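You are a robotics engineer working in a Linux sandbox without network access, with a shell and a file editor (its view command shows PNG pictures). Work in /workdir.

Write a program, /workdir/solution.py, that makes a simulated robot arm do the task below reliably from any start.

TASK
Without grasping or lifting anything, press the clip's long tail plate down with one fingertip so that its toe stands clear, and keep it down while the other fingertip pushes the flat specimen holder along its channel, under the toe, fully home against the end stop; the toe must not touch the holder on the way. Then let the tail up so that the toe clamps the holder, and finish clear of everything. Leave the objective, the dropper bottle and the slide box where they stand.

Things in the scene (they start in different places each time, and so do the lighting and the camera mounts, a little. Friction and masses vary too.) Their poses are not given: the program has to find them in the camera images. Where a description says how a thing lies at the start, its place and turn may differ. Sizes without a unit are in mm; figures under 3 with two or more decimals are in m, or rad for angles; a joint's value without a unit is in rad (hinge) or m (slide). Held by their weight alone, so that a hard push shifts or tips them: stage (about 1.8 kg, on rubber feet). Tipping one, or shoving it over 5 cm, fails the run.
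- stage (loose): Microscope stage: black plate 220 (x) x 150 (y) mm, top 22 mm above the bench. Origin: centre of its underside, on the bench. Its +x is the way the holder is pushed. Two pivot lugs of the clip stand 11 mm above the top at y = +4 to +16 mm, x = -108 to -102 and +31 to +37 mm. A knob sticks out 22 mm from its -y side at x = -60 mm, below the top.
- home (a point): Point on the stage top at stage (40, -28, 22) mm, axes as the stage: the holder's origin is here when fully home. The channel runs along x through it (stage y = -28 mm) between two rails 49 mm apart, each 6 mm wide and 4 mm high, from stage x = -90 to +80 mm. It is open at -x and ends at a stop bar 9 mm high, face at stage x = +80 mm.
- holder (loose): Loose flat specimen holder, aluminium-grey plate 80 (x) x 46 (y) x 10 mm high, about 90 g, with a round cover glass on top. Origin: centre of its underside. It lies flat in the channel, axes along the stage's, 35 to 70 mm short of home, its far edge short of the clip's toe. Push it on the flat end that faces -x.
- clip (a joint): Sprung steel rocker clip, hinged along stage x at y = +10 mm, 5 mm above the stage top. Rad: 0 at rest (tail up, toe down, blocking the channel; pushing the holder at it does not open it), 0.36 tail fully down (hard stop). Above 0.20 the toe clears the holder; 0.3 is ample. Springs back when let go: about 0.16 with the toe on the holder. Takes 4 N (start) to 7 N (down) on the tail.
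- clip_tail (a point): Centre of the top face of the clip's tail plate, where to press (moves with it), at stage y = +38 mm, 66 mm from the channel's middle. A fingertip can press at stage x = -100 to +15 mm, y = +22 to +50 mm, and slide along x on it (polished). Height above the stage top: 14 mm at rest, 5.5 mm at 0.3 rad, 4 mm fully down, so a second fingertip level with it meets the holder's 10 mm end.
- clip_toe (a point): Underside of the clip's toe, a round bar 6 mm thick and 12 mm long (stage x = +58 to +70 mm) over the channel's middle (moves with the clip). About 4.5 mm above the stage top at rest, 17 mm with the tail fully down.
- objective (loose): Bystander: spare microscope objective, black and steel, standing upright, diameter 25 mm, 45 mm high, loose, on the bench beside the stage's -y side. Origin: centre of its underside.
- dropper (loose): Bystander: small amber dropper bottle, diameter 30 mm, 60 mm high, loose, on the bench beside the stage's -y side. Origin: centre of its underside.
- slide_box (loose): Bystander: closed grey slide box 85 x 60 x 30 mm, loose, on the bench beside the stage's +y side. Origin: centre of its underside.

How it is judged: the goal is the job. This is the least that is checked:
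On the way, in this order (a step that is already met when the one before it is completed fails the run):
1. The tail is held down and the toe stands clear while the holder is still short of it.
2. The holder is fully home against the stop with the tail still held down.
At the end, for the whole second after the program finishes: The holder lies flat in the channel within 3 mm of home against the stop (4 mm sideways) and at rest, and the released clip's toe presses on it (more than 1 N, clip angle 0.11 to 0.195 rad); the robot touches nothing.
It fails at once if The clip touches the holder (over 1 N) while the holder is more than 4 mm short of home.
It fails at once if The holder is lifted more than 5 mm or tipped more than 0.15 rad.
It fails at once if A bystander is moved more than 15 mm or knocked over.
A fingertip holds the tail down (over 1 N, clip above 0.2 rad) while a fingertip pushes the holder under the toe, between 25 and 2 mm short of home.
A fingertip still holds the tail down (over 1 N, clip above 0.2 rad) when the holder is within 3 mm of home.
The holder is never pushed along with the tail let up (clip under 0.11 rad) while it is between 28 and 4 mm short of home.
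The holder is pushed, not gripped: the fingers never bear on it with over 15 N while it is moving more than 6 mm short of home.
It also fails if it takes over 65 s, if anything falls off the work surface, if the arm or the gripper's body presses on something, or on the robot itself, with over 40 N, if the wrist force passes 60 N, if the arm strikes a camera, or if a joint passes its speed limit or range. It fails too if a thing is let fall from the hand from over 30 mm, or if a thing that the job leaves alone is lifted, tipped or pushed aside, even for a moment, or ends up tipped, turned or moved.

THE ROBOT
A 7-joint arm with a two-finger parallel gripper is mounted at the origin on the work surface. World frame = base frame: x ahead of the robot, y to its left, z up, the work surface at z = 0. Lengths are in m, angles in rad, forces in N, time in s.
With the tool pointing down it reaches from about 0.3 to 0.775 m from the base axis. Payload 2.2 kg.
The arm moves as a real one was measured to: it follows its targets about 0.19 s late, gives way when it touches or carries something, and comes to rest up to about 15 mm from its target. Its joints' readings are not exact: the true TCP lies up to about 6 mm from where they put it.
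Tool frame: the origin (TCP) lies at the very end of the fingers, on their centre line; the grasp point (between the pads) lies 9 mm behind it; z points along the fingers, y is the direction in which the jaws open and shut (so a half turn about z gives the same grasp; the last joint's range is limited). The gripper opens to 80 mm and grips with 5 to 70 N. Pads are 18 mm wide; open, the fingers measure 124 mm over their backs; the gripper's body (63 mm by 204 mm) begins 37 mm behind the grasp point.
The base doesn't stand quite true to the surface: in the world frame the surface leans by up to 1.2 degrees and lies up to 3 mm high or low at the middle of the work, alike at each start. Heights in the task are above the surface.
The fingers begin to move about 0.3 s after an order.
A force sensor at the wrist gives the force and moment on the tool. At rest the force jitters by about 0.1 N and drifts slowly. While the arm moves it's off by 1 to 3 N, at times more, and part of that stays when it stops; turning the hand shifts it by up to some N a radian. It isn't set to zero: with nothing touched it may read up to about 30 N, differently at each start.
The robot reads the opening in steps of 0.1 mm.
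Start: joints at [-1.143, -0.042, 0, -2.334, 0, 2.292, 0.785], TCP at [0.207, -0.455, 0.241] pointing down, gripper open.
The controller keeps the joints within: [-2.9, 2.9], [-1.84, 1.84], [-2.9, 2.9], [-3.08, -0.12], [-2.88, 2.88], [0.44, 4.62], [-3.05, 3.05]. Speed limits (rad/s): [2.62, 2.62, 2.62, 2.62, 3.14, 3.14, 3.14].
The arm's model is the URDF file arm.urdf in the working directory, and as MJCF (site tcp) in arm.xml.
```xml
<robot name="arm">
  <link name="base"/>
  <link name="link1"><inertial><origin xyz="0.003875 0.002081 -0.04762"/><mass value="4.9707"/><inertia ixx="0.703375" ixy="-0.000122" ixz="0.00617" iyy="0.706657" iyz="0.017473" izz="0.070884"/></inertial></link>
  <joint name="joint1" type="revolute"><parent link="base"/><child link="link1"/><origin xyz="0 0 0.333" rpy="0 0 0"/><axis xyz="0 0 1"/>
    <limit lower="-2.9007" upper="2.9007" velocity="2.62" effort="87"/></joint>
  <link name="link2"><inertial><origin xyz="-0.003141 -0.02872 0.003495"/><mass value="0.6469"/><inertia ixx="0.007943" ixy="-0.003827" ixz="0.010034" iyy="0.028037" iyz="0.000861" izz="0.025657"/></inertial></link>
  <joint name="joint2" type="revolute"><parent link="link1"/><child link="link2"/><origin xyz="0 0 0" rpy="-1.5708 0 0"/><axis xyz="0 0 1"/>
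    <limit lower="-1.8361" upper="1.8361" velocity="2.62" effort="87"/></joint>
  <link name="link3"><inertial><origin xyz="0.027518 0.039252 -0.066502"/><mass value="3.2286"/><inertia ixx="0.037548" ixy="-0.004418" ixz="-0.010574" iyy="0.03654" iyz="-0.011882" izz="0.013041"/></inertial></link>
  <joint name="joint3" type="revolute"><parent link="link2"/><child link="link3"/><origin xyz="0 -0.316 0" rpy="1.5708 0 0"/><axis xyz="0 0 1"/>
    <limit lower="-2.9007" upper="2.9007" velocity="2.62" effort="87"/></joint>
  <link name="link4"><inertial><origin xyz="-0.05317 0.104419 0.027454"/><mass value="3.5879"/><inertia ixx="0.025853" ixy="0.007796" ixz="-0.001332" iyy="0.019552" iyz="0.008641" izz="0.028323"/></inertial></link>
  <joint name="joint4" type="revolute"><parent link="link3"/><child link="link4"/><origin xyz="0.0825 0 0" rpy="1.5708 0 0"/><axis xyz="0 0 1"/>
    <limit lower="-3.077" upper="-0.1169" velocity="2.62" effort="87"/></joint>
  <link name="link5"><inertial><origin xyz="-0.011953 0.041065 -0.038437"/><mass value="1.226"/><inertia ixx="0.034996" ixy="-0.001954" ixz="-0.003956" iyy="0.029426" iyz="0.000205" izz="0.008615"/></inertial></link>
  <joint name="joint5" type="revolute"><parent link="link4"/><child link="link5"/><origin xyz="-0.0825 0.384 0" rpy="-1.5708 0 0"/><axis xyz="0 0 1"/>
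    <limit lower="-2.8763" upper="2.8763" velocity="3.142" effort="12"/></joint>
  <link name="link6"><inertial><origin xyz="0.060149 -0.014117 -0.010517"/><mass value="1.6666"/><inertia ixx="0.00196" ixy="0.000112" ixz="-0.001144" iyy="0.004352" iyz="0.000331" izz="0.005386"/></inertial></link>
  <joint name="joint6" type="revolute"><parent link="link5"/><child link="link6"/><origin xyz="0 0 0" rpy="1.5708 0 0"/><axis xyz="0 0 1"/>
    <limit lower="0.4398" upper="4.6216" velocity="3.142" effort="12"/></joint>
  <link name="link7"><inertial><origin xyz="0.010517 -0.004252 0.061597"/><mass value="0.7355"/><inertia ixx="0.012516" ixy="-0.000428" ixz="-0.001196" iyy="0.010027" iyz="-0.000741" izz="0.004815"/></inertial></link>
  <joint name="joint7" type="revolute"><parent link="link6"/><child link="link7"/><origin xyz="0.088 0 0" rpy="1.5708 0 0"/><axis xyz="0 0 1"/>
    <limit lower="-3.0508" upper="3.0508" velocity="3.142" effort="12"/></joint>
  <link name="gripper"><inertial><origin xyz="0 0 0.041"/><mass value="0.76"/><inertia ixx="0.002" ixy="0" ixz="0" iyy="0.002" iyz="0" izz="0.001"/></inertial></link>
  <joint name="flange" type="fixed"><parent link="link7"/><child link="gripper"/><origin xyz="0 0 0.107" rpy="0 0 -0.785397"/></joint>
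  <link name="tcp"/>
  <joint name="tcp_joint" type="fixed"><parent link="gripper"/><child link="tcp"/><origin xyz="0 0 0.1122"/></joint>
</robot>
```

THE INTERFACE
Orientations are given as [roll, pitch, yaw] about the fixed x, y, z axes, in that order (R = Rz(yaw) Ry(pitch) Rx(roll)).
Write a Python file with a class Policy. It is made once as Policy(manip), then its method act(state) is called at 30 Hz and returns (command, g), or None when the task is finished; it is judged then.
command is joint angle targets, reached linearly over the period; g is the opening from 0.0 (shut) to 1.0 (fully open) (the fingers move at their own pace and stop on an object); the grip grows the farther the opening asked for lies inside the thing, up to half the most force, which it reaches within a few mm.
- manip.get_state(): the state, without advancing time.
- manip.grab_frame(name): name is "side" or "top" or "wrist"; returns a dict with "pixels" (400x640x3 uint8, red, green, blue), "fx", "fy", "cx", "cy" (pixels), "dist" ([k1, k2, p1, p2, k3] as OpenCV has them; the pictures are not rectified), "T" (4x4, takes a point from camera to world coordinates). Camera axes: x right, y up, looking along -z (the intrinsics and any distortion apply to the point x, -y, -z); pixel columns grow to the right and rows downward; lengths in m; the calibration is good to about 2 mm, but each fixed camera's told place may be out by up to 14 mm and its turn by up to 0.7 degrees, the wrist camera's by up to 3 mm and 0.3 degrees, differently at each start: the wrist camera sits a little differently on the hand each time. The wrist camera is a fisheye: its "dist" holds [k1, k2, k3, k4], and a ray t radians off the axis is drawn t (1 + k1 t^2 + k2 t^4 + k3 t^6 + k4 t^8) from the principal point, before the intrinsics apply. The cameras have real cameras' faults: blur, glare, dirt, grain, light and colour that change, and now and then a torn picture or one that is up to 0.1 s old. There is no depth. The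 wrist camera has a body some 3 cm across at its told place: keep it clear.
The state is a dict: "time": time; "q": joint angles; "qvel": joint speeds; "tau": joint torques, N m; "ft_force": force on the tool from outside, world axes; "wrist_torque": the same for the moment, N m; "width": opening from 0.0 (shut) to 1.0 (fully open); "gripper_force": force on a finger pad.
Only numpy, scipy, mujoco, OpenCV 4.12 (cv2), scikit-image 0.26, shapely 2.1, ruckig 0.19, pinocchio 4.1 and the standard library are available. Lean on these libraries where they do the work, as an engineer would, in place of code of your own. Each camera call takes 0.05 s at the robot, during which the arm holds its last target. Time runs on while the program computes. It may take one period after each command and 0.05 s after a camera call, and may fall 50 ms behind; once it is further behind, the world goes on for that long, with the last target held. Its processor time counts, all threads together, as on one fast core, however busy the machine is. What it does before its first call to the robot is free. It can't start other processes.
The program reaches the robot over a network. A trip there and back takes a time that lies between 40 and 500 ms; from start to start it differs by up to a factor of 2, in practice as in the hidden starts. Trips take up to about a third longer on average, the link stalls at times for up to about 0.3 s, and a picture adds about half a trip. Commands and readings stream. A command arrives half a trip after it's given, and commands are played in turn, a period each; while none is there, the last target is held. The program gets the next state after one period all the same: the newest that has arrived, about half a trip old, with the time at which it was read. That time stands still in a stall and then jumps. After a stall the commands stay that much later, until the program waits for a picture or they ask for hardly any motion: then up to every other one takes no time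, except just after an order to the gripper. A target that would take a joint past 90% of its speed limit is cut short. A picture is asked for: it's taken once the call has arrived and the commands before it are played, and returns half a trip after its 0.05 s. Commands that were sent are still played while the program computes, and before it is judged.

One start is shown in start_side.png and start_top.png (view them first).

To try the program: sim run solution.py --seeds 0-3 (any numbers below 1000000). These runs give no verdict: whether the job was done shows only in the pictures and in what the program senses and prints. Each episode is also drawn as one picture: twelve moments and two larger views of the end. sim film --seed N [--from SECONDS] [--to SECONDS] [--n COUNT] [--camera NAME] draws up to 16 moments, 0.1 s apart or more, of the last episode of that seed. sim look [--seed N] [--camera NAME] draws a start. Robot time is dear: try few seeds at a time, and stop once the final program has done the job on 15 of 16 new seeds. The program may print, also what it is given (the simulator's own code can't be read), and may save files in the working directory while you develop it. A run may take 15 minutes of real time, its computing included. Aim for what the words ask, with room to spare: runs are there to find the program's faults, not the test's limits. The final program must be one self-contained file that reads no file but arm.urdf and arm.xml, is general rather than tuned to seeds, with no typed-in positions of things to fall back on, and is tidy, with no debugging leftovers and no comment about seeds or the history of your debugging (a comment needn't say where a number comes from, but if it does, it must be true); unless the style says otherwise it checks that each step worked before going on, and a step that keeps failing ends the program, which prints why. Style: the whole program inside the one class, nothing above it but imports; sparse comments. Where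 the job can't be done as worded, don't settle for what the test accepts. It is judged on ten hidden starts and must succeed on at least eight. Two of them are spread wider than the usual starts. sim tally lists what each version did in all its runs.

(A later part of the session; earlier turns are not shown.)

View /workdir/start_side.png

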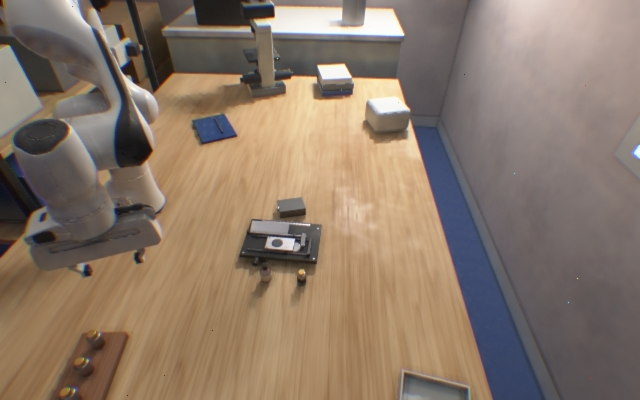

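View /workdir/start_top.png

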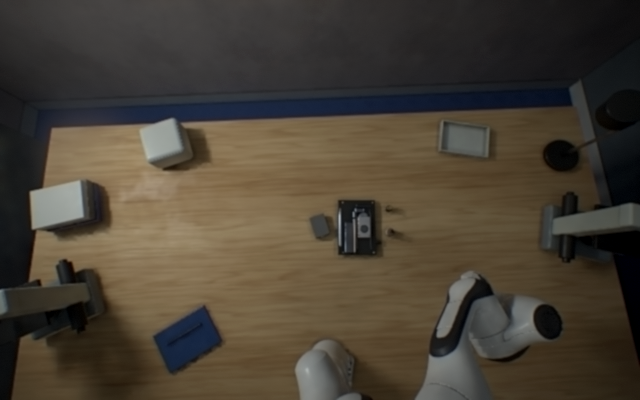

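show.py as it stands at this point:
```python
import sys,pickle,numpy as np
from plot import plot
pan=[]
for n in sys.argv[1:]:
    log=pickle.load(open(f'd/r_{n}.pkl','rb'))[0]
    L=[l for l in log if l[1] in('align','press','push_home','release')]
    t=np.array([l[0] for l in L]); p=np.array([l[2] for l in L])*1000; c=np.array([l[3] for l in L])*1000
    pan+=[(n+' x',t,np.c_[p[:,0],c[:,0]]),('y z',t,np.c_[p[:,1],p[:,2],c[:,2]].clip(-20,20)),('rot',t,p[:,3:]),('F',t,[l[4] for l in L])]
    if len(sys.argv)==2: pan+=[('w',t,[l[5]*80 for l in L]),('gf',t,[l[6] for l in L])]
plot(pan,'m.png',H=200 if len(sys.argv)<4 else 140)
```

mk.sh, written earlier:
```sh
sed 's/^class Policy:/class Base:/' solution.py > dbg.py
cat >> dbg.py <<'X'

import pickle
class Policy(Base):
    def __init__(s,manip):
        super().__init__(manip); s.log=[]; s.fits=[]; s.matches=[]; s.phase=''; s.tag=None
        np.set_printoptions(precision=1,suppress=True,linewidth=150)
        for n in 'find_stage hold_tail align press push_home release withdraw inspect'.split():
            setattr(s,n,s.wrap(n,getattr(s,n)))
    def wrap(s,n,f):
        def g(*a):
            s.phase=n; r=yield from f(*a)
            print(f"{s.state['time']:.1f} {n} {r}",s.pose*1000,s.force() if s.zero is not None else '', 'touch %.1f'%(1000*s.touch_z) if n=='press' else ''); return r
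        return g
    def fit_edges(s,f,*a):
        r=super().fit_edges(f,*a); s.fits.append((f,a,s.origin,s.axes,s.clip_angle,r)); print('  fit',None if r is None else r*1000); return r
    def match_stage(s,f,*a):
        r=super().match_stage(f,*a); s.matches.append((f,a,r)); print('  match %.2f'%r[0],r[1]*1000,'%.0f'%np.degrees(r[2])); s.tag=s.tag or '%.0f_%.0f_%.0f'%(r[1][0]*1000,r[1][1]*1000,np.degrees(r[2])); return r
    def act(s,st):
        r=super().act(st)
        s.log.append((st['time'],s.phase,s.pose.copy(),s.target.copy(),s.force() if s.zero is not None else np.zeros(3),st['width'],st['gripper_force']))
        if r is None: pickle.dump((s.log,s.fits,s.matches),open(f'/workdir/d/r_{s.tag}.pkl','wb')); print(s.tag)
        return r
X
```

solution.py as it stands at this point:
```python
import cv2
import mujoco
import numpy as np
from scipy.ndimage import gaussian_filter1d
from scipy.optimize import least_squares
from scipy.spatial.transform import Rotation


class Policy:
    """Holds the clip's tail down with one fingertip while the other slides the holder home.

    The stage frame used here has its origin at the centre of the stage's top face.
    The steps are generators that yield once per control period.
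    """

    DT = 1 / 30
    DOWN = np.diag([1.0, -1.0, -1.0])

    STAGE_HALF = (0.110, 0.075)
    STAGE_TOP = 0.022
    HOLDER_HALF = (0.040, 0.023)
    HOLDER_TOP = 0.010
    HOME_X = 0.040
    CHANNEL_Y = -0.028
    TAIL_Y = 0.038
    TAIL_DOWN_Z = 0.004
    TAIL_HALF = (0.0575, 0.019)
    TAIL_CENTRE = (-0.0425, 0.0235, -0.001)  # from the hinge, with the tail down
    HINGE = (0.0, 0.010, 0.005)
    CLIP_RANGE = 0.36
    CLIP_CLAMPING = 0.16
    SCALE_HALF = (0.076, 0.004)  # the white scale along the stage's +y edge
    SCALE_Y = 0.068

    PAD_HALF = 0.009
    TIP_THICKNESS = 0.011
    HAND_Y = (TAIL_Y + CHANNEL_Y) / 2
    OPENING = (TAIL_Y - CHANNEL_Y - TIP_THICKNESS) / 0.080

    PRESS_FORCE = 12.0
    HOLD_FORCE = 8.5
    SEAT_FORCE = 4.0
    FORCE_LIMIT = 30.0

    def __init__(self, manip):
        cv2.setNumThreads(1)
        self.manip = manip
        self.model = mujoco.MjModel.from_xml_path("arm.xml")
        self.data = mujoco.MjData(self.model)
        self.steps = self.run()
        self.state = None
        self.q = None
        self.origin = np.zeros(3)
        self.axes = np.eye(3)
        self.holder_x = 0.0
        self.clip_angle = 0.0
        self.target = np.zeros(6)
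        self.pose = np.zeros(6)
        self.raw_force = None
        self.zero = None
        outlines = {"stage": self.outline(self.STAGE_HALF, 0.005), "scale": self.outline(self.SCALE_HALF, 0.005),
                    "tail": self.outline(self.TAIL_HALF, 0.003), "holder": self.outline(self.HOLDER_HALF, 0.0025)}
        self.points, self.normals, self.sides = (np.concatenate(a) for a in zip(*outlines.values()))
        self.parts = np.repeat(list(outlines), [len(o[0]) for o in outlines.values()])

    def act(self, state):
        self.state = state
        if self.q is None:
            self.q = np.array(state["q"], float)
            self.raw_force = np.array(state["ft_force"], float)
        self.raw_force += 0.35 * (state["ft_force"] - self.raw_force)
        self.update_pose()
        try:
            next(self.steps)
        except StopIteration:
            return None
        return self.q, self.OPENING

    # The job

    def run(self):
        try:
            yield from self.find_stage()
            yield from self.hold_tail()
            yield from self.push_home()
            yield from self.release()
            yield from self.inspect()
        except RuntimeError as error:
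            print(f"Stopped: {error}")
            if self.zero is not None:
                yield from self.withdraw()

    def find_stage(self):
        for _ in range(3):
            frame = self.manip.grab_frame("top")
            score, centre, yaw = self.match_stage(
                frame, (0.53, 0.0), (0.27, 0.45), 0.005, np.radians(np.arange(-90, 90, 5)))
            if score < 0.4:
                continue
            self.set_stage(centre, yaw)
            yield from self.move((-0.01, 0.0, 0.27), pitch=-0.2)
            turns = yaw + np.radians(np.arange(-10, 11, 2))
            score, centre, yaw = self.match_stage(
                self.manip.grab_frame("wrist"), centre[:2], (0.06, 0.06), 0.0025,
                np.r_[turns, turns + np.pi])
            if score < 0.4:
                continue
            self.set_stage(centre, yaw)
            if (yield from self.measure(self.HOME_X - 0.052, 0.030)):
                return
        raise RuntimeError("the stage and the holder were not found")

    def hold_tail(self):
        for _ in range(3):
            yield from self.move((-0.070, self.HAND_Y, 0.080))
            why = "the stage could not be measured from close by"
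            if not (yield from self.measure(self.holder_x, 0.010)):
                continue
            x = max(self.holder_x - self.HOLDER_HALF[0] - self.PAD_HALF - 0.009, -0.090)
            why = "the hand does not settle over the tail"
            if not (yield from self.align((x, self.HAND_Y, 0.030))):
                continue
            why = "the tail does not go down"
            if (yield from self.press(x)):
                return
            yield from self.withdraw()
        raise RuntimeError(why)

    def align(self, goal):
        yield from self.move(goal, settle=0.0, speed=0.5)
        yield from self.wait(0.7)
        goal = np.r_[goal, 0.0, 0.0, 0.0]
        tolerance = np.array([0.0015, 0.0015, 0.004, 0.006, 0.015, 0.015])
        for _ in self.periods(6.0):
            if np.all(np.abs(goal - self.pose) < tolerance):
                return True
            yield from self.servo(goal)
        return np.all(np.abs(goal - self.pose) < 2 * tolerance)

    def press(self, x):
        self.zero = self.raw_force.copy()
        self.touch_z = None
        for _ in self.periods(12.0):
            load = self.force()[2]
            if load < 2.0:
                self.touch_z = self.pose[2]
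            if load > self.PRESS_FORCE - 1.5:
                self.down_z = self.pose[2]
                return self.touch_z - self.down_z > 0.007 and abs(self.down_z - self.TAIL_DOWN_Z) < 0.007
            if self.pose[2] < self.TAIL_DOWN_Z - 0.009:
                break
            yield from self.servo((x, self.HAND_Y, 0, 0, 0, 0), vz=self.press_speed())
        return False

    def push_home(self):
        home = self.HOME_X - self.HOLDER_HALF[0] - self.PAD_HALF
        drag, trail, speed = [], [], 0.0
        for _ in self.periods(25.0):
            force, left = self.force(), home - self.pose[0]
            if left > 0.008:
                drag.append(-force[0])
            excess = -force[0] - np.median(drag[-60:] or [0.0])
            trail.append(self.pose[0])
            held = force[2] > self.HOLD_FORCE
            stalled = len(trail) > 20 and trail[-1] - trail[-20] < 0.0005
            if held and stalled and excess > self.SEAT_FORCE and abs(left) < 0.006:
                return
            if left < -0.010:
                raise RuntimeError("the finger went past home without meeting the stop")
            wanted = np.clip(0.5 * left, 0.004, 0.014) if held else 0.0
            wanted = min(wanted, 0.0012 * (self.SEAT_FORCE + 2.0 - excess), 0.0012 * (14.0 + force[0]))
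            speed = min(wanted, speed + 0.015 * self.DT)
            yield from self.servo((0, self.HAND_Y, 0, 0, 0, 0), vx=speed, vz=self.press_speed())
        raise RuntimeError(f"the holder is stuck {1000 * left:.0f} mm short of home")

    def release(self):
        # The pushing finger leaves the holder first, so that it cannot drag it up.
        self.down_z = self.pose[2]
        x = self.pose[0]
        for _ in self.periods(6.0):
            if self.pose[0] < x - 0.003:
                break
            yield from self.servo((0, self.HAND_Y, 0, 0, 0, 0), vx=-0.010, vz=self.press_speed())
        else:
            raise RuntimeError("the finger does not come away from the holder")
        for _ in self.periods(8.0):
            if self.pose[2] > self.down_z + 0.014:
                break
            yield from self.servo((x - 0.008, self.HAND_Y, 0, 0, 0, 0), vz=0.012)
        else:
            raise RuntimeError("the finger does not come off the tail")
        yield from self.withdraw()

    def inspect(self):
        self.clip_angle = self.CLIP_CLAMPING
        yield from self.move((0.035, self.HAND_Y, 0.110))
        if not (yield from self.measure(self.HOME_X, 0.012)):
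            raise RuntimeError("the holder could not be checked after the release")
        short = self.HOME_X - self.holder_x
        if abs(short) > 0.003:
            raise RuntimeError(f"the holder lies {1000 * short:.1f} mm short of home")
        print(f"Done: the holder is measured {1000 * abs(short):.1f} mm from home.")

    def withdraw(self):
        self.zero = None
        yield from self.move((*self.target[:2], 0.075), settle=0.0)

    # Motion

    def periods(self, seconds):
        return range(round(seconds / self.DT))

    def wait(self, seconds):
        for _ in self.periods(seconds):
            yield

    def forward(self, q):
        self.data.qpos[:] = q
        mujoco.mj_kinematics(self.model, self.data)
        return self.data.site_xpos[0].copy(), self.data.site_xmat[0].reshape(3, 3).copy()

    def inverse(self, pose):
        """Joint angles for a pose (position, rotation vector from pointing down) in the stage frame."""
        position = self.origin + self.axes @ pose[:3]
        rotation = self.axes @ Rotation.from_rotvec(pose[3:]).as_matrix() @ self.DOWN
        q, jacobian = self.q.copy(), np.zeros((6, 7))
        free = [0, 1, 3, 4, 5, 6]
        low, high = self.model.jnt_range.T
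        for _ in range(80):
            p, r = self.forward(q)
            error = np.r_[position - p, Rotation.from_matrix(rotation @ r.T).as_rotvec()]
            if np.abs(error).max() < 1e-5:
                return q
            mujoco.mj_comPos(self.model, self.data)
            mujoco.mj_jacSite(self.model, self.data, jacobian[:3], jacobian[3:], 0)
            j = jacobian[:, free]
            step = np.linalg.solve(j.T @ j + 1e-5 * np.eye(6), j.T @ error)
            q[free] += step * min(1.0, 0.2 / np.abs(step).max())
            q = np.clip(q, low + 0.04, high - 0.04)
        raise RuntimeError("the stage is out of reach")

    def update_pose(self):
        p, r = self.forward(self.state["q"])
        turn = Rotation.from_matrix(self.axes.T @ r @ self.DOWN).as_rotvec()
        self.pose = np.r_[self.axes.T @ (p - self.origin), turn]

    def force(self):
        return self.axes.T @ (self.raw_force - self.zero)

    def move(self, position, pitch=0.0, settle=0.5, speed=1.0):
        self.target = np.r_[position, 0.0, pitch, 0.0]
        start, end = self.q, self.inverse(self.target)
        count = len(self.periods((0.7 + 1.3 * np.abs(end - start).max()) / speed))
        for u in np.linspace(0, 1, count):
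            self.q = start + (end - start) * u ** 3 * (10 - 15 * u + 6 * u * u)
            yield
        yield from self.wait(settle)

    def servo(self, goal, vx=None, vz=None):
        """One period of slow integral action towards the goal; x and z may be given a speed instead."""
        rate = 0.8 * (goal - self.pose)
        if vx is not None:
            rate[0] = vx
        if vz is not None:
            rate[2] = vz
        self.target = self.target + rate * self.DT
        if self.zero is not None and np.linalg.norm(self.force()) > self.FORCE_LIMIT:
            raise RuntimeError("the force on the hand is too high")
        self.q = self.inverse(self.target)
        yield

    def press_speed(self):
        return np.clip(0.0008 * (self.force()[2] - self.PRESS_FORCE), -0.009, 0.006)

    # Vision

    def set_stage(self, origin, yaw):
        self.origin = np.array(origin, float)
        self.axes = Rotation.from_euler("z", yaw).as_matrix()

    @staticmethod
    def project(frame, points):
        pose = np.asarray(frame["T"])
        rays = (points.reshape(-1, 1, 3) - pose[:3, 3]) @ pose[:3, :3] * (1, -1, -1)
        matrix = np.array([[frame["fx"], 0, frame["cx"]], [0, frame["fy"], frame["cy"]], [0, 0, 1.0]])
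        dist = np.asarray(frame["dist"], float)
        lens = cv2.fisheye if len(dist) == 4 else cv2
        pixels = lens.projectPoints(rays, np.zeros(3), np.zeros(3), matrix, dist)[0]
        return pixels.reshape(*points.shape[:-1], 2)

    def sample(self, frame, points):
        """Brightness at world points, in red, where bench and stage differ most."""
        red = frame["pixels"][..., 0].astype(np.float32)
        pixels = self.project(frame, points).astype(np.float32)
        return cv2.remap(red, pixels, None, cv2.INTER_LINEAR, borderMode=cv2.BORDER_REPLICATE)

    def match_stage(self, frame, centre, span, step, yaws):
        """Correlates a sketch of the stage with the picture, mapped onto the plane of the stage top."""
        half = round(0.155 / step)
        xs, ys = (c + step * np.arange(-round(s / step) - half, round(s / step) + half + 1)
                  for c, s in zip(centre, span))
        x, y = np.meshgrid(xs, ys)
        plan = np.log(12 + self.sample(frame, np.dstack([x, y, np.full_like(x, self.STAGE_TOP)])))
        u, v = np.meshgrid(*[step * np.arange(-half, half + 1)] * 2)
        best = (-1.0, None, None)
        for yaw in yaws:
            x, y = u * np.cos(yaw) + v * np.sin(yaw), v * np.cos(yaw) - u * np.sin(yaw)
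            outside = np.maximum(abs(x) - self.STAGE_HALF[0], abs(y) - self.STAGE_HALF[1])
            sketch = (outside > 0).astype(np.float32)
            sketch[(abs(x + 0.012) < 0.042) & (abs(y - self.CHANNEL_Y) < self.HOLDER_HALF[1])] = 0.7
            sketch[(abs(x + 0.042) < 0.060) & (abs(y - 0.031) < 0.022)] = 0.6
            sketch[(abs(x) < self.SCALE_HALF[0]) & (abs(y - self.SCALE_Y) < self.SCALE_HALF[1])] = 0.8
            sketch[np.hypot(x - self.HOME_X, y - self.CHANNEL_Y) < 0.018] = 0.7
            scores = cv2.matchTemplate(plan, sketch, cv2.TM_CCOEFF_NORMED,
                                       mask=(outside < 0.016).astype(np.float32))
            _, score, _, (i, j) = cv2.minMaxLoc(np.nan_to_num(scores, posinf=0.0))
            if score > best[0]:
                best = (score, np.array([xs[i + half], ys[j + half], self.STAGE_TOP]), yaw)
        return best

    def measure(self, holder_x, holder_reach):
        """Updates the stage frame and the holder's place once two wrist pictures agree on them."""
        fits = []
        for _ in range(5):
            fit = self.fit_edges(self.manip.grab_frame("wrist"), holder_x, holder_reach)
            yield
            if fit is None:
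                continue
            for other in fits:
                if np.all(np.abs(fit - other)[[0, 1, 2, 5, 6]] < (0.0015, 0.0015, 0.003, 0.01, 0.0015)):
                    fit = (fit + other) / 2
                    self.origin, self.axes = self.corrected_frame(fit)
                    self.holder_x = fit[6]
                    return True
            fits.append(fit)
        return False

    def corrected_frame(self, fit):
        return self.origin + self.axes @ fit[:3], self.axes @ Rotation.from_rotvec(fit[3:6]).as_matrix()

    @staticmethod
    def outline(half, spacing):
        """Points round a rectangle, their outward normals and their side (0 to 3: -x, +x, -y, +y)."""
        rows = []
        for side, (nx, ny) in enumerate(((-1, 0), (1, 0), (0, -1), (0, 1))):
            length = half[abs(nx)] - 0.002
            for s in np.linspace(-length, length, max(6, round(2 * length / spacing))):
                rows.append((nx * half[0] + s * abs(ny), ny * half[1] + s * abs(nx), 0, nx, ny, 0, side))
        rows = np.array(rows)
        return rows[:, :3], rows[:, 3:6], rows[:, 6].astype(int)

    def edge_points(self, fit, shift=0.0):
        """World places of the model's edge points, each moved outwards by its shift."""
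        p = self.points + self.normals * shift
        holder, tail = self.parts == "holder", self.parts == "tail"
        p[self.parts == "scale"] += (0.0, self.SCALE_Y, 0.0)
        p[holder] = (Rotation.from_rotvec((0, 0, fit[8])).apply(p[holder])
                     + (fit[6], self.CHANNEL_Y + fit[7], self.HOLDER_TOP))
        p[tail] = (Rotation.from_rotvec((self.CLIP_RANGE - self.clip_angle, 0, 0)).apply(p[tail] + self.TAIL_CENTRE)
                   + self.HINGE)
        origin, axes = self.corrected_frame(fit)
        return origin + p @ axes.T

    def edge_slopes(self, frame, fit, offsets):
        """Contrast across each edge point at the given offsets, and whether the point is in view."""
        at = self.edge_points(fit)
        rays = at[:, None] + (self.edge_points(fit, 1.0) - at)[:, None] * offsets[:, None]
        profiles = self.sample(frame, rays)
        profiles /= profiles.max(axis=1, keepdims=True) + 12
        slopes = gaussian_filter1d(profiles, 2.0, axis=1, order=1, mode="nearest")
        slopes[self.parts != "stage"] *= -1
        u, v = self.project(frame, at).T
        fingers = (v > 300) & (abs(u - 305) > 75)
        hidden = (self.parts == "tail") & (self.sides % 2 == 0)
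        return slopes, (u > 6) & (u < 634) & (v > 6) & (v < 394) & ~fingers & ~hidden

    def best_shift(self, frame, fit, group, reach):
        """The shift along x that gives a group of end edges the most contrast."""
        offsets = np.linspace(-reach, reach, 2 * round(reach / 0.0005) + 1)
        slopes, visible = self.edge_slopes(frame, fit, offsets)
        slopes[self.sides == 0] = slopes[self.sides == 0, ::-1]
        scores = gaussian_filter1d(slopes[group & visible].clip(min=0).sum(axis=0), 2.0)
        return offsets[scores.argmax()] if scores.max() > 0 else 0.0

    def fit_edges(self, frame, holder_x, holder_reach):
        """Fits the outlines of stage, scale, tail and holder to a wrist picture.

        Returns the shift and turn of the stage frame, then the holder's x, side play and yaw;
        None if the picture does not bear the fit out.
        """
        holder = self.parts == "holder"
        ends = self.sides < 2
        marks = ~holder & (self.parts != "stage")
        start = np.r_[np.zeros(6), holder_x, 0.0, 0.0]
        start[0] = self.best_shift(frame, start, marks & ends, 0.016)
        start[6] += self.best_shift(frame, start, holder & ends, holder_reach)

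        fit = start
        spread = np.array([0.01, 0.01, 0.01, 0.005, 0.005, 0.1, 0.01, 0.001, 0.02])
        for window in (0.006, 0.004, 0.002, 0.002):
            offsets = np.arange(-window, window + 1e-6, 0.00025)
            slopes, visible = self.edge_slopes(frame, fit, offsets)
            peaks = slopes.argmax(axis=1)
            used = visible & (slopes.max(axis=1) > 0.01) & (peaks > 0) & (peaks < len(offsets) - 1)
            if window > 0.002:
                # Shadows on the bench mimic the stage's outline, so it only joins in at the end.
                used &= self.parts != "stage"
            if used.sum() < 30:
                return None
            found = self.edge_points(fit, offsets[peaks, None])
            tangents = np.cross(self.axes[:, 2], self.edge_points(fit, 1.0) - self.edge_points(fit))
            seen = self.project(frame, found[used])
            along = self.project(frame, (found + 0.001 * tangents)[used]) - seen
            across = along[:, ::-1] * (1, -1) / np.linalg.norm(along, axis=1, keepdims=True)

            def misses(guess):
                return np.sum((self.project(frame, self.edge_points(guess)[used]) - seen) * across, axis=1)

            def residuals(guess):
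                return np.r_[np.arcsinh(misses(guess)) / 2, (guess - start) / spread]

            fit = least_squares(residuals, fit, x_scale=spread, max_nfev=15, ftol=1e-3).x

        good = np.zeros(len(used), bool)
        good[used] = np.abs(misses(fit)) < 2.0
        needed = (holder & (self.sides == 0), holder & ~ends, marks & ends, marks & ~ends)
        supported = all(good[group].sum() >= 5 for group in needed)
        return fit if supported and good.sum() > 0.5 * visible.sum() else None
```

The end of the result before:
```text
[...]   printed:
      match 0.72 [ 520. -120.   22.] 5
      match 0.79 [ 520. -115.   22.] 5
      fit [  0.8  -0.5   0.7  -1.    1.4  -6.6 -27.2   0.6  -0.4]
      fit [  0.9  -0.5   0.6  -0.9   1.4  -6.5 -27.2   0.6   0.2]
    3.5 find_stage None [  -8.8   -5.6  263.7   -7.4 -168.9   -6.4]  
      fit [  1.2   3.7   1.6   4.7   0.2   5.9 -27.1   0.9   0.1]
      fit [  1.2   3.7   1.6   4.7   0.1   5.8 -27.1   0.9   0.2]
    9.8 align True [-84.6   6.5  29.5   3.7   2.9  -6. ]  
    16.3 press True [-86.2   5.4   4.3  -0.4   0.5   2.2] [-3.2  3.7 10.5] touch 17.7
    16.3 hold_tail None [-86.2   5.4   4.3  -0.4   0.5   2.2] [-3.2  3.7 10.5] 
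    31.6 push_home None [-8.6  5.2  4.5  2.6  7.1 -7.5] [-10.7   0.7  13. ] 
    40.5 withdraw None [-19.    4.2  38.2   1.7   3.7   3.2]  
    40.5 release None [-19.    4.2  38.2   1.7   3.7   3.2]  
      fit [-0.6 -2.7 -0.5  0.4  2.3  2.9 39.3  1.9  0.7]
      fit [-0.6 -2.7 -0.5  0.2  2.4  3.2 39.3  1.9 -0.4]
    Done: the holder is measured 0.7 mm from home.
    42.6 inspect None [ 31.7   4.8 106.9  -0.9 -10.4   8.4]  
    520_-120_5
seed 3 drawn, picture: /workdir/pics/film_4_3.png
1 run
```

```bash
cd /workdir; python show.py 520_-120_5; sim film --seed 3 --from 10 --to 42 --n 12 --camera wrist
```

View /workdir/m.png

View /workdir/pics/film_4_3.png

```text
picture: /workdir/pics/part_0_3.png
```

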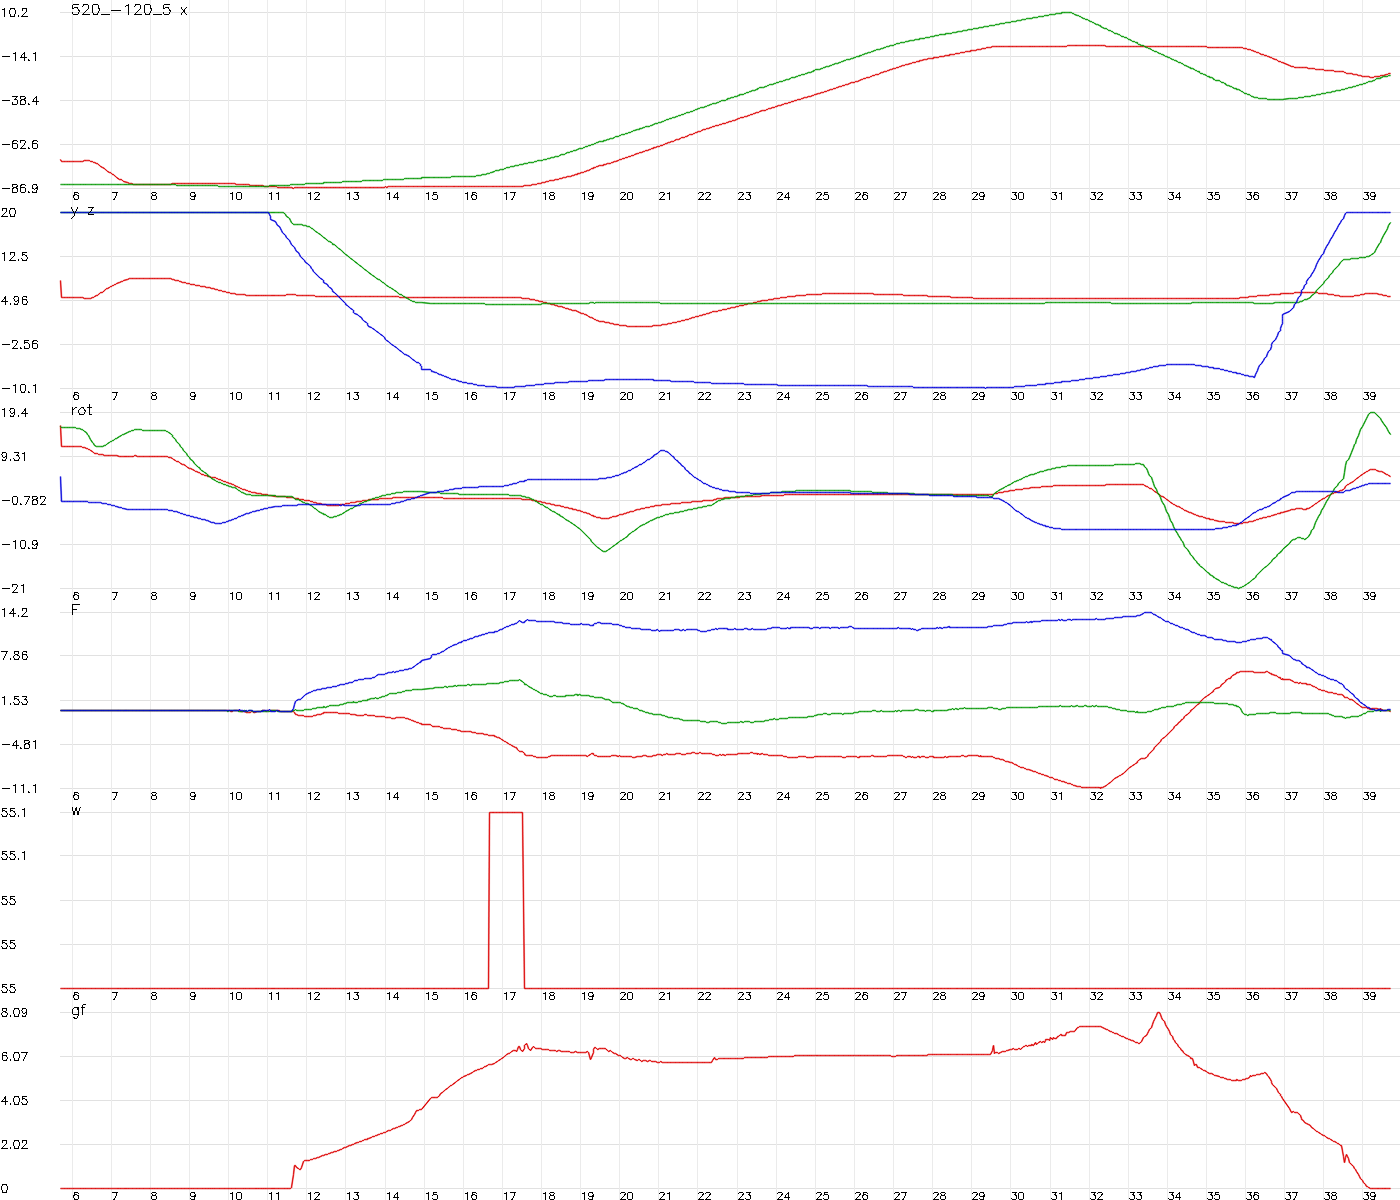

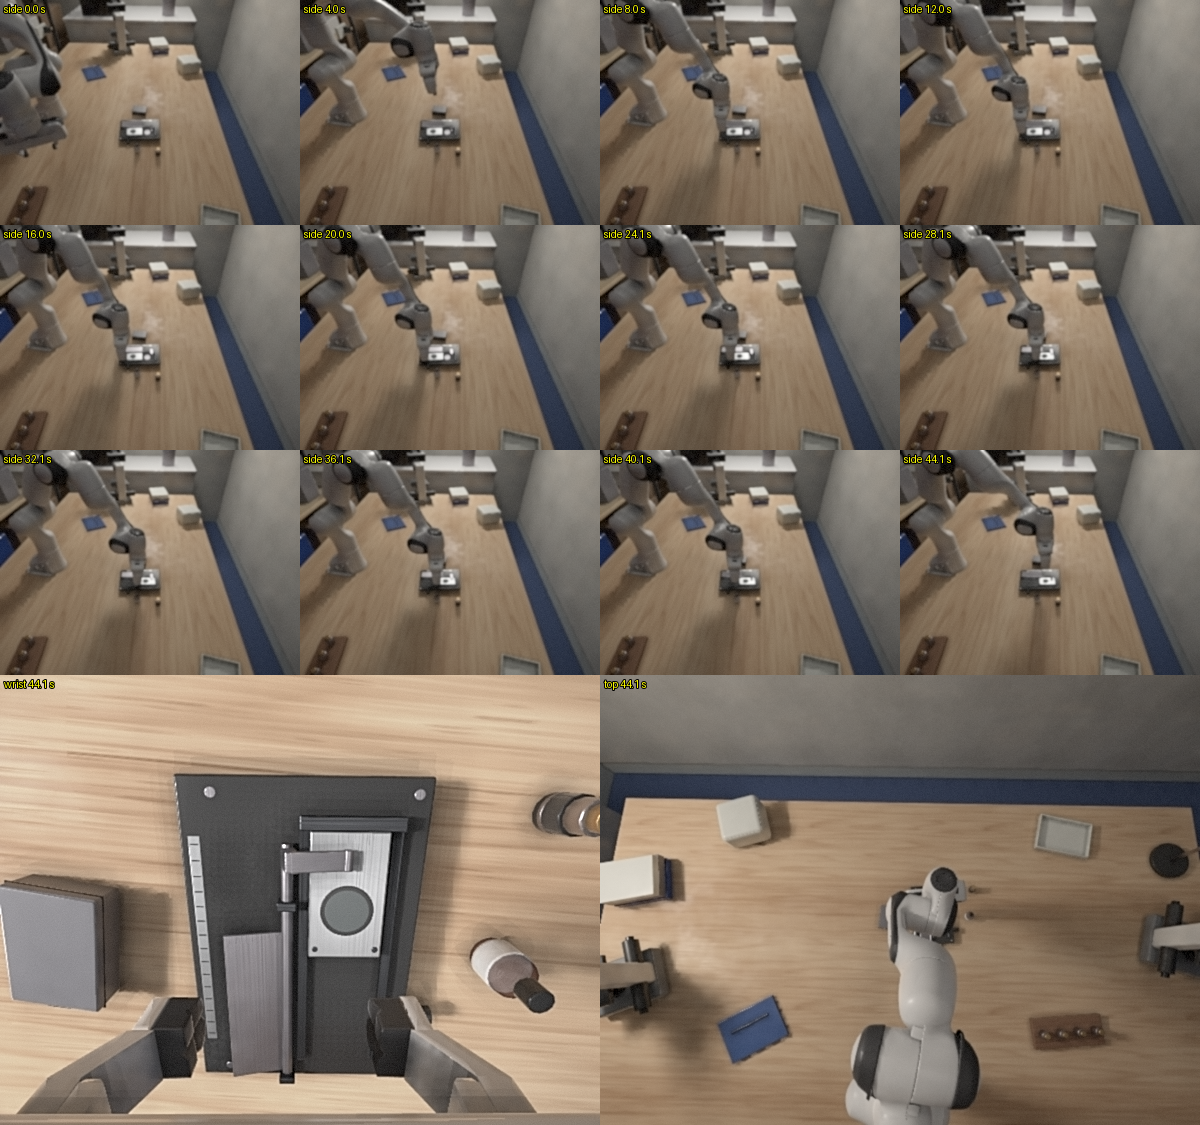

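View /workdir/pics/part_0_3.png

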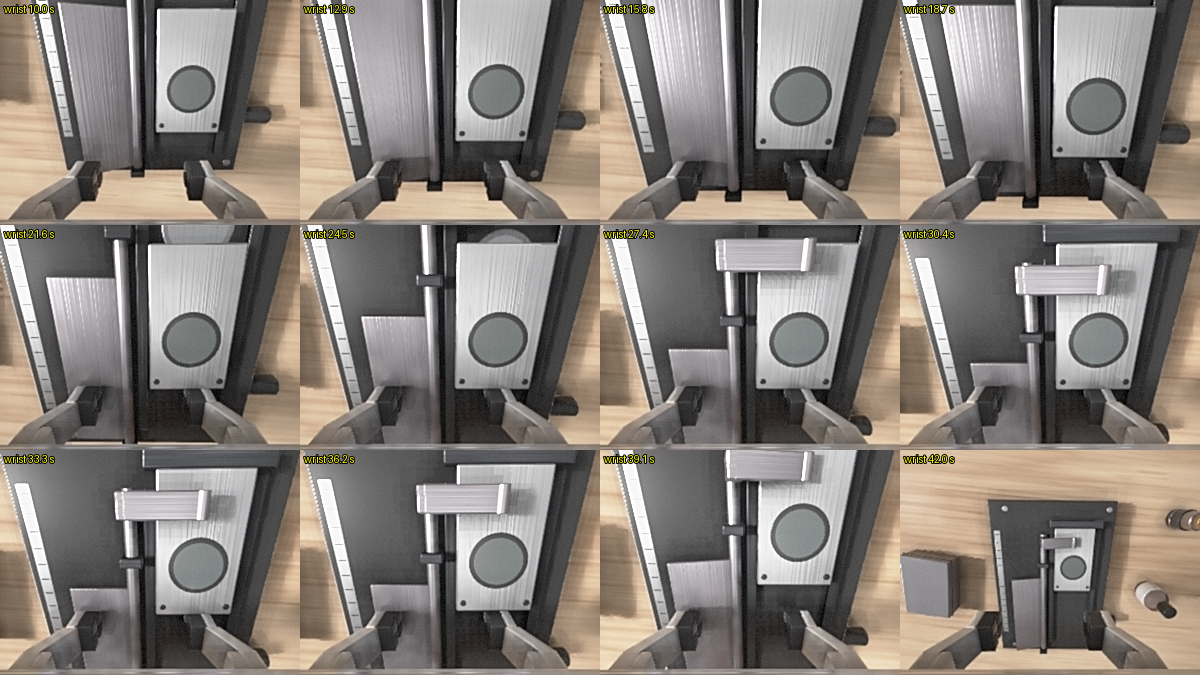

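```bash
cd /workdir; python - <<'E'
s=open('solution.py').read()
a=s.index('    def press(self');b=s.index('    def withdraw(')
s=s[:a]+'''    def press(self, x):
        self.zero = self.raw_force.copy()
        self.touch_z = self.pose[2]
        for _ in self.periods(12.0):
            load = self.force()[2]
            if load < self.TOUCH_FORCE:
                self.touch_z = self.pose[2]
            if load > self.PRESS_FORCE - 1.5:
                self.down_z = self.pose[2]
                return self.touch_z - self.down_z > 0.009 and abs(self.down_z - self.TAIL_DOWN_Z) < 0.007
            if self.pose[2] < self.TAIL_DOWN_Z - 0.009:
                break
            yield from self.servo(x, vz=self.press_speed(self.PRESS_FORCE))
        return False

    def push_home(self):
        """Slides on, only while the tail is down, until the holder is felt to stand against the stop."""
        home = self.HOME_X - self.HOLDER_HALF[0] - self.PAD_HALF
        drag, trail, speed = [0.0], [], 0.0
        for _ in self.periods(24.0):
            force, left = self.force(), home - self.pose[0]
            rise = self.pose[2] - self.down_z
            held = force[2] > self.HOLD_FORCE and rise < 0.003
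            if left > 0.012:
                drag.append(-force[0])
            excess = -force[0] - np.median(drag[-60:])
            trail.append(self.pose[0])
            stalled = len(trail) > 20 and trail[-1] - trail[-20] < 0.0005
            if held and stalled and excess > self.SEAT_FORCE and left < 0.009:
                return True
            if left < -0.012:
                break
            wanted = np.clip(0.5 * left, 0.005, 0.015) if held else 0.0
            wanted = min(wanted, 0.002 * (self.SEAT_FORCE + 1.5 - excess), 0.003 * (self.PUSH_LIMIT + force[0]))
            speed = min(wanted, speed + 0.015 * self.DT)
            load = self.PRESS_FORCE + np.interp(rise, (0.0015, 0.003), (0.0, 5.0))
            yield from self.servo(vx=speed, vz=self.press_speed(load))
        return False

    def release(self):
        """Lets the tail up; returns the share of its travel by which it rose."""
        x, _, down_z = self.pose[:3]
        # The pushing finger leaves the holder first, so that it cannot drag it up.
        for _ in self.periods(6.0):
            if self.pose[0] < x - 0.002:
                break
            yield from self.servo(vx=-0.014, vz=self.press_speed(self.PRESS_FORCE))
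        else:
            raise RuntimeError("the finger does not come away from the holder")
        parting_z = down_z
        for _ in self.periods(8.0):
            if self.force()[2] > self.TOUCH_FORCE:
                parting_z = self.pose[2]
            if self.pose[2] > down_z + 0.015:
                yield from self.withdraw()
                return (parting_z - down_z) / (self.touch_z - self.down_z)
            yield from self.servo(x - 0.010, vz=0.012)
        raise RuntimeError("the finger does not come off the tail")

    def inspect(self, tail_rise):
        self.clip_angle = self.CLIP_CLAMPING
        yield from self.move((0.020, self.HAND_Y, 0.110))
        if not (yield from self.measure(self.HOME_X, 0.012)):
            raise RuntimeError("the holder could not be checked after the release")
        offset = 1000 * abs(self.HOME_X - self.holder_x)
        angle = self.CLIP_RANGE * (1 - tail_rise)
        if offset > 3:
            raise RuntimeError(f"the holder lies {offset:.1f} mm from home")
        if abs(angle - self.CLIP_CLAMPING) > 0.07:
            raise RuntimeError(f"the toe does not seem to rest on the holder (clip at {angle:.2f} rad)")
        print(f"Done: holder seen {offset:.1f} mm from home, clip felt at {angle:.2f} rad.")

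'''+s[b:]
s=s.replace('''            yield from self.push_home()
            yield from self.release()
            yield from self.inspect()
''','''            seated = yield from self.push_home()
            tail_rise = yield from self.release()
            if not seated:
                raise RuntimeError("the holder was not felt to reach the stop")
            yield from self.inspect(tail_rise)
''')
s=s.replace('''    PRESS_FORCE = 12.0
    HOLD_FORCE = 8.5
    SEAT_FORCE = 4.0
''','''    TOUCH_FORCE = 1.5
    PRESS_FORCE = 10.5
    HOLD_FORCE = 7.5
    SEAT_FORCE = 3.5  # over the drag of sliding
    PUSH_LIMIT = 16.0
''')
a=s.index('    def align(');b=s.index('    def press(')
s=s[:a]+'''    def align(self, x):
        goal = np.array([x, self.HAND_Y, 0.030, 0.0, 0.0, 0.0])
        tolerance = np.array([0.0015, 0.0015, 0.004, 0.006, 0.015, 0.015])
        yield from self.move(goal[:3], settle=0.7, speed=0.6)
        for _ in self.periods(5.0):
            if np.all(np.abs(goal - self.pose) < tolerance):
                break
            yield from self.servo(x, goal[2])
        return np.all(np.abs(goal - self.pose) < 2 * tolerance)

'''+s[b:]
s=s.replace("self.align((x, self.HAND_Y, 0.030))","self.align(x)")
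s=s.replace('''    def servo(self, goal, vx=None, vz=None):
        """One period of slow integral action towards the goal; x and z may be given a speed instead."""
        rate = 0.8 * (goal - self.pose)''','''    def servo(self, x=0.0, z=0.0, vx=None, vz=None):
        """One period of integral action that keeps the hand square over the tail and the channel.

        Each of x and z is given either a place or a speed.
        """
        rate = 0.8 * (np.array([x, self.HAND_Y, z, 0.0, 0.0, 0.0]) - self.pose)''')
s=s.replace('''    def press_speed(self):
        return np.clip(0.0008 * (self.force()[2] - self.PRESS_FORCE), -0.009, 0.006)''','''    def press_speed(self, load):
        return np.clip(0.001 * (self.force()[2] - load), -0.009, 0.006)''')
s=s.replace("        self.zero = None\n        outlines","        self.zero = None\n        self.touch_z = None\n        self.down_z = None\n        outlines")
open('solution.py','w').write(s)
E
sh mk.sh; sim run dbg.py --seeds 1,2,4,6
```

```text
seed 1: ran (37.97 s, 0.3 s of it while the program computed)
  peaks (forces smoothed over 0.04 s; joint_speed as a share of its limit): {'wrist_N': 15.15, 'joint_speed': 0.41}
  printed:
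      match 0.70 [590. 240.  22.] 25
      match 0.77 [600. 215.  22.] 23
      fit [  8.1   0.4   1.7   5.2   3.9  15.8 -19.    0.6  -6.9]
      fit [  8.1   0.4   1.4   5.2   3.7  16.  -19.1   0.6  -6.7]
    4.6 find_stage None [ -17.    26.9  265.9   -3.7 -178.7   23.8]  
      fit [ -0.7   3.5   1.3   6.9   2.8  -4.  -19.8   0.9   1.2]
      fit [ -0.8   3.6   1.1   7.6   3.   -4.6 -19.8   0.8   1.4]
    10.4 align True [-77.6   3.5  29.   -4.2   6.2  -2.2]  
    16.6 press True [-79.    6.6   4.6   1.1   1.2   2.6] [-3.6  1.7  9. ] touch 18.4
    16.6 hold_tail None [-79.    6.6   4.6   1.1   1.2   2.6] [-3.6  1.7  9. ] 
    26.8 push_home True [-7.9  4.4  5.3  1.5 10.6 -3.3] [-8.6 -1.3 11.5] 
    34.0 withdraw None [-20.2   7.4  39.1   0.2   0.7  -1.4]  
    34.0 release 0.598088819053673 [-20.2   7.4  39.1   0.2   0.7  -1.4]  
      fit [-0.2 -2.6 -0.1  2.4  0.3  9.5 39.8  0.7 -6.2]
      fit None
      fit [-0.2 -2.7 -0.   2.1  0.8 10.  39.9  0.8 -4.9]
    Done: holder seen 0.2 mm from home, clip felt at 0.14 rad.
    36.5 inspect None [ 16.9   6.4 106.5   2.5  -9.9   0.1]  
    590_240_25
seed 2: ran (35.49 s, 0.24 s of it while the program computed)
  peaks (forces smoothed over 0.04 s; joint_speed as a share of its limit): {'wrist_N': 14.75, 'joint_speed': 0.35}
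  printed:
      match 0.81 [ 500. -145.   22.] -20
      match 0.77 [ 490.  -152.5   22. ] -20
      fit [ -1.    0.9  -0.2  -2.8   0.9 -12.7 -10.    0.9  -6. ]
      fit [ -1.2   0.9  -0.3  -3.    0.8 -12.6  -9.9   0.9  -6.6]
    3.5 find_stage None [  -1.3   12.7  263.8    8.  -171.7   -0.4]  
      fit [-1.9  4.4  1.   3.2 -1.1  4.1 -9.4  1.  -6.5]
      fit [-1.8  4.4  1.   3.4 -0.9  3.9 -9.4  1.  -6.4]
    9.3 align True [-68.9   4.4  30.1  -0.9   4.5   3.6]  
    15.0 press True [-67.3   6.7   6.2   0.4  -1.9   2.2] [-3.1  1.8  9. ] touch 19.3
    15.0 hold_tail None [-67.3   6.7   6.2   0.4  -1.9   2.2] [-3.1  1.8  9. ] 
    25.1 push_home True [-6.4  4.8  6.1 -0.8  9.6 -3. ] [-8.9  0.2 11.7] 
    32.2 withdraw None [-18.3   3.7  37.4   0.4   4.    0.2]  
    32.2 release 0.5513787890697157 [-18.3   3.7  37.4   0.4   4.    0.2]  
      fit [ 0.3 -2.6 -0.1 -1.4  0.5  2.3 39.3  1.6 -1.1]
      fit [ 0.3 -2.6 -0.1 -1.5  0.3  2.  39.3  1.7 -0.3]
    Done: holder seen 0.7 mm from home, clip felt at 0.16 rad.
    34.1 inspect None [ 20.1   6.8 103.2   1.6  -8.2   0.4]  
    500_-145_-20
seed 4: ran (35.82 s, 0.24 s of it while the program computed)
  peaks (forces smoothed over 0.04 s; joint_speed as a share of its limit): {'wrist_N': 15.53, 'joint_speed': 0.39}
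  printed:
      match 0.76 [635.   0.  22.] -20
      match 0.78 [647.5  -5.   22. ] -20
      fit [  1.1  -0.1  -0.7  -3.2  -0.3 -16.7  -9.7   0.8  -4. ]
      fit [  1.1  -0.   -0.9  -3.3  -0.2 -16.7  -9.7   0.8  -4.4]
    3.8 find_stage None [ -31.7   -0.   265.7    3.  -174.7    3.8]  
      fit [-3.1  3.3 -0.6  5.3 -1.4  1.8 -9.2  0.6 -5.6]
      fit [-3.1  3.3 -0.5  5.5 -1.5  2.3 -9.2  0.6 -6. ]
    9.7 align True [-68.7   4.   30.3  -4.1   2.6  -3.6]  
    15.6 press True [-67.6   6.9   8.7   1.7  -1.1   1.5] [-3.4  1.   9. ] touch 22.1
    15.6 hold_tail None [-67.6   6.9   8.7   1.7  -1.1   1.5] [-3.4  1.   9. ] 
    25.0 push_home True [-9.3  4.9  8.6 -2.5 10.1 -1.3] [-9.7 -0.6 11.5] 
    32.3 withdraw None [-20.5   7.3  49.    1.8  -2.1   3.3]  
    32.3 release 0.5465712335938642 [-20.5   7.3  49.    1.8  -2.1   3.3]  
      fit [ 0.8 -2.8  0.4 -1.5  0.9  3.5 39.1  0.7  3.3]
      fit [ 0.8 -2.8  0.4 -1.4  0.4  3.6 39.1  0.7  2.8]
    Done: holder seen 0.9 mm from home, clip felt at 0.16 rad.
    34.4 inspect None [ 15.9   5.9 106.6   0.2  -8.9 -13.2]  
    635_0_-20
seed 6: ran (34.35 s, 0.25 s of it while the program computed)
  peaks (forces smoothed over 0.04 s; joint_speed as a share of its limit): {'wrist_N': 14.83, 'joint_speed': 0.38}
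  printed:
      match 0.78 [535. -45.  22.] -5
      match 0.72 [537.5 -47.5  22. ] -7
      fit [-1.6  1.   3.1 -1.1  0.4 19.1  4.   0.8 -4.9]
      fit [-1.6  1.   3.  -1.3  0.4 18.7  4.   0.8 -4.3]
    3.8 find_stage None [ -10.7    3.1  263.6    3.8 -173.    30.2]  
      fit [-1.   3.9 -0.2  8.4  1.2  1.   4.6  0.8 -1.6]
      fit [-0.8  3.8  0.   8.2  1.2  1.7  4.5  0.9 -3.2]
    9.9 align True [-55.    4.4  30.1  -1.7   4.2   4.8]  
    15.8 press True [-53.2   6.7   4.    0.9  -2.    2. ] [-2.7  1.8  9. ] touch 17.0
    15.8 hold_tail None [-53.2   6.7   4.    0.9  -2.    2. ] [-2.7  1.8  9. ] 
    23.8 push_home True [-8.4  4.8  4.  -0.3  9.4 -3.7] [-8.4 -0.  11.6] 
    30.8 withdraw None [-20.8   4.6  35.8   0.2   3.9  -1.1]  
    30.8 release 0.5549490781057299 [-20.8   4.6  35.8   0.2   3.9  -1.1]  
      fit [ 0.5 -2.8  0.7 -0.8 -0.7  4.6 39.2  1.5 -1.9]
      fit [ 0.6 -2.7  0.5 -0.8 -0.4  4.5 39.1  1.5 -1.1]
    Done: holder seen 0.8 mm from home, clip felt at 0.16 rad.
    32.9 inspect None [ 18.8   7.1 105.7   3.5 -10.    0.7]  
    535_-45_-5
seed 1 drawn, picture: /workdir/pics/film_8_1.png
seed 2 drawn, picture: /workdir/pics/film_8_2.png
seed 4 drawn, picture: /workdir/pics/film_8_4.png
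seed 6 drawn, picture: /workdir/pics/film_8_6.png
4 run
```

```bash
cd /workdir; cat > off2.py <<'E'
import pickle,glob,sys,numpy as np,cv2
src=open('solution.py').read().replace("        supported = all(","        self.info=([int(good[g].sum()) for g in needed],round(good.sum()/visible.sum(),2),fit)\n        supported = all(")
exec(src)
np.set_printoptions(precision=1,suppress=True,linewidth=170)
rng=np.random.default_rng(0); ims=[]
for n in sorted(glob.glob('d/r_*')):
    log,fits,ms=pickle.load(open(n,'rb')); P=Policy(None)
    for k,(f,a,o,A,ca,r) in enumerate(fits):
        P.origin,P.axes,P.clip_angle=o,A,ca; r=P.fit_edges(f,*a); info=P.info
        if r is None:
            im=f['pixels'][...,::-1].copy()
            for u,v in P.project(f,P.edge_points(info[2])): cv2.circle(im,(int(round(u)),int(round(v))),1,(0,0,255),-1)
            ims.append(im); print(n,k,'NONE',info[:2]); continue
        if k%2: continue
        o0=P.corrected_frame(r)[0]; res=[]
        for _ in range(8):
            P.origin=o+A@rng.uniform(-1,1,3)*0+A@(rng.uniform(-1,1,3)*[.005,.003,.004]); P.axes=A@Rotation.from_rotvec([0,0,rng.uniform(-.015,.015)]).as_matrix()
            q=P.fit_edges(f,*a); res.append(np.nan if q is None else 1000*max(np.abs(P.corrected_frame(q)[0]-o0).max(),abs(q[6]-r[6])))
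        print(n,k,info[:2],np.array(res))
if ims: cv2.imwrite('m.png',np.vstack(ims))
E
python off2.py
```

View /workdir/m.png

```text
d/r_500_-145_-20.pkl 0 ([17, 60, 23, 97], np.float64(1.0)) [0.1 0.1 0.  0.2 0.  0.1 0.1 0.1]
d/r_500_-145_-20.pkl 2 ([17, 52, 17, 75], np.float64(0.95)) [0.1 0.  0.1 0.1 1.9 0.1 0.1 0. ]
d/r_500_-145_-20.pkl 4 ([17, 36, 17, 80], np.float64(0.9)) [0. 0. 0. 0. 0. 0. 0. 0.]
d/r_520_-120_5.pkl 0 ([17, 60, 23, 97], np.float64(0.99)) [0.1 0.1 0.  0.  0.  0.  0.  0. ]
d/r_520_-120_5.pkl 2 ([17, 60, 17, 75], np.float64(0.93)) [0.  0.  0.  0.  0.  0.  0.  0.1]
d/r_520_-120_5.pkl 4 ([17, 56, 17, 70], np.float64(0.98)) [0. 0. 0. 0. 0. 0. 0. 0.]
d/r_535_-45_-5.pkl 0 ([17, 60, 23, 97], np.float64(0.99)) [0.  0.  0.  0.  0.1 0.1 0.1 0.1]
d/r_535_-45_-5.pkl 2 ([17, 41, 17, 76], np.float64(0.92)) [0.  nan 0.  0.  0.  0.1 0.  0. ]
d/r_535_-45_-5.pkl 4 ([17, 55, 17, 83], np.float64(0.95)) [0. 0. 0. 0. 0. 0. 0. 0.]
d/r_590_240_25.pkl 0 ([17, 60, 23, 97], np.float64(0.95)) [0. 0. 0. 0. 0. 0. 0. 0.]
d/r_590_240_25.pkl 2 ([17, 60, 17, 61], np.float64(0.84)) [0.1 0.  0.  0.1 0.  0.  0.1 0. ]
d/r_590_240_25.pkl 4 ([8, 53, 17, 82], np.float64(0.92)) [0. 0. 0. 0. 0. 0. 0. 0.]
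d/r_590_240_25.pkl 5 NONE ([4, 53, 17, 82], np.float64(0.91))
d/r_590_240_25.pkl 6 ([6, 53, 17, 82], np.float64(0.92)) [nan  0. nan  0.  0.  0. nan  0.]
d/r_635_0_-20.pkl 0 ([17, 60, 23, 97], np.float64(0.99)) [0. 0. 0. 0. 0. 0. 0. 0.]
d/r_635_0_-20.pkl 2 ([17, 55, 17, 76], np.float64(0.97)) [0.  0.  0.  0.1 0.  0.  0.  0. ]
d/r_635_0_-20.pkl 4 ([17, 56, 17, 82], np.float64(0.96)) [0. 0. 0. 0. 0. 0. 0. 0.]
```

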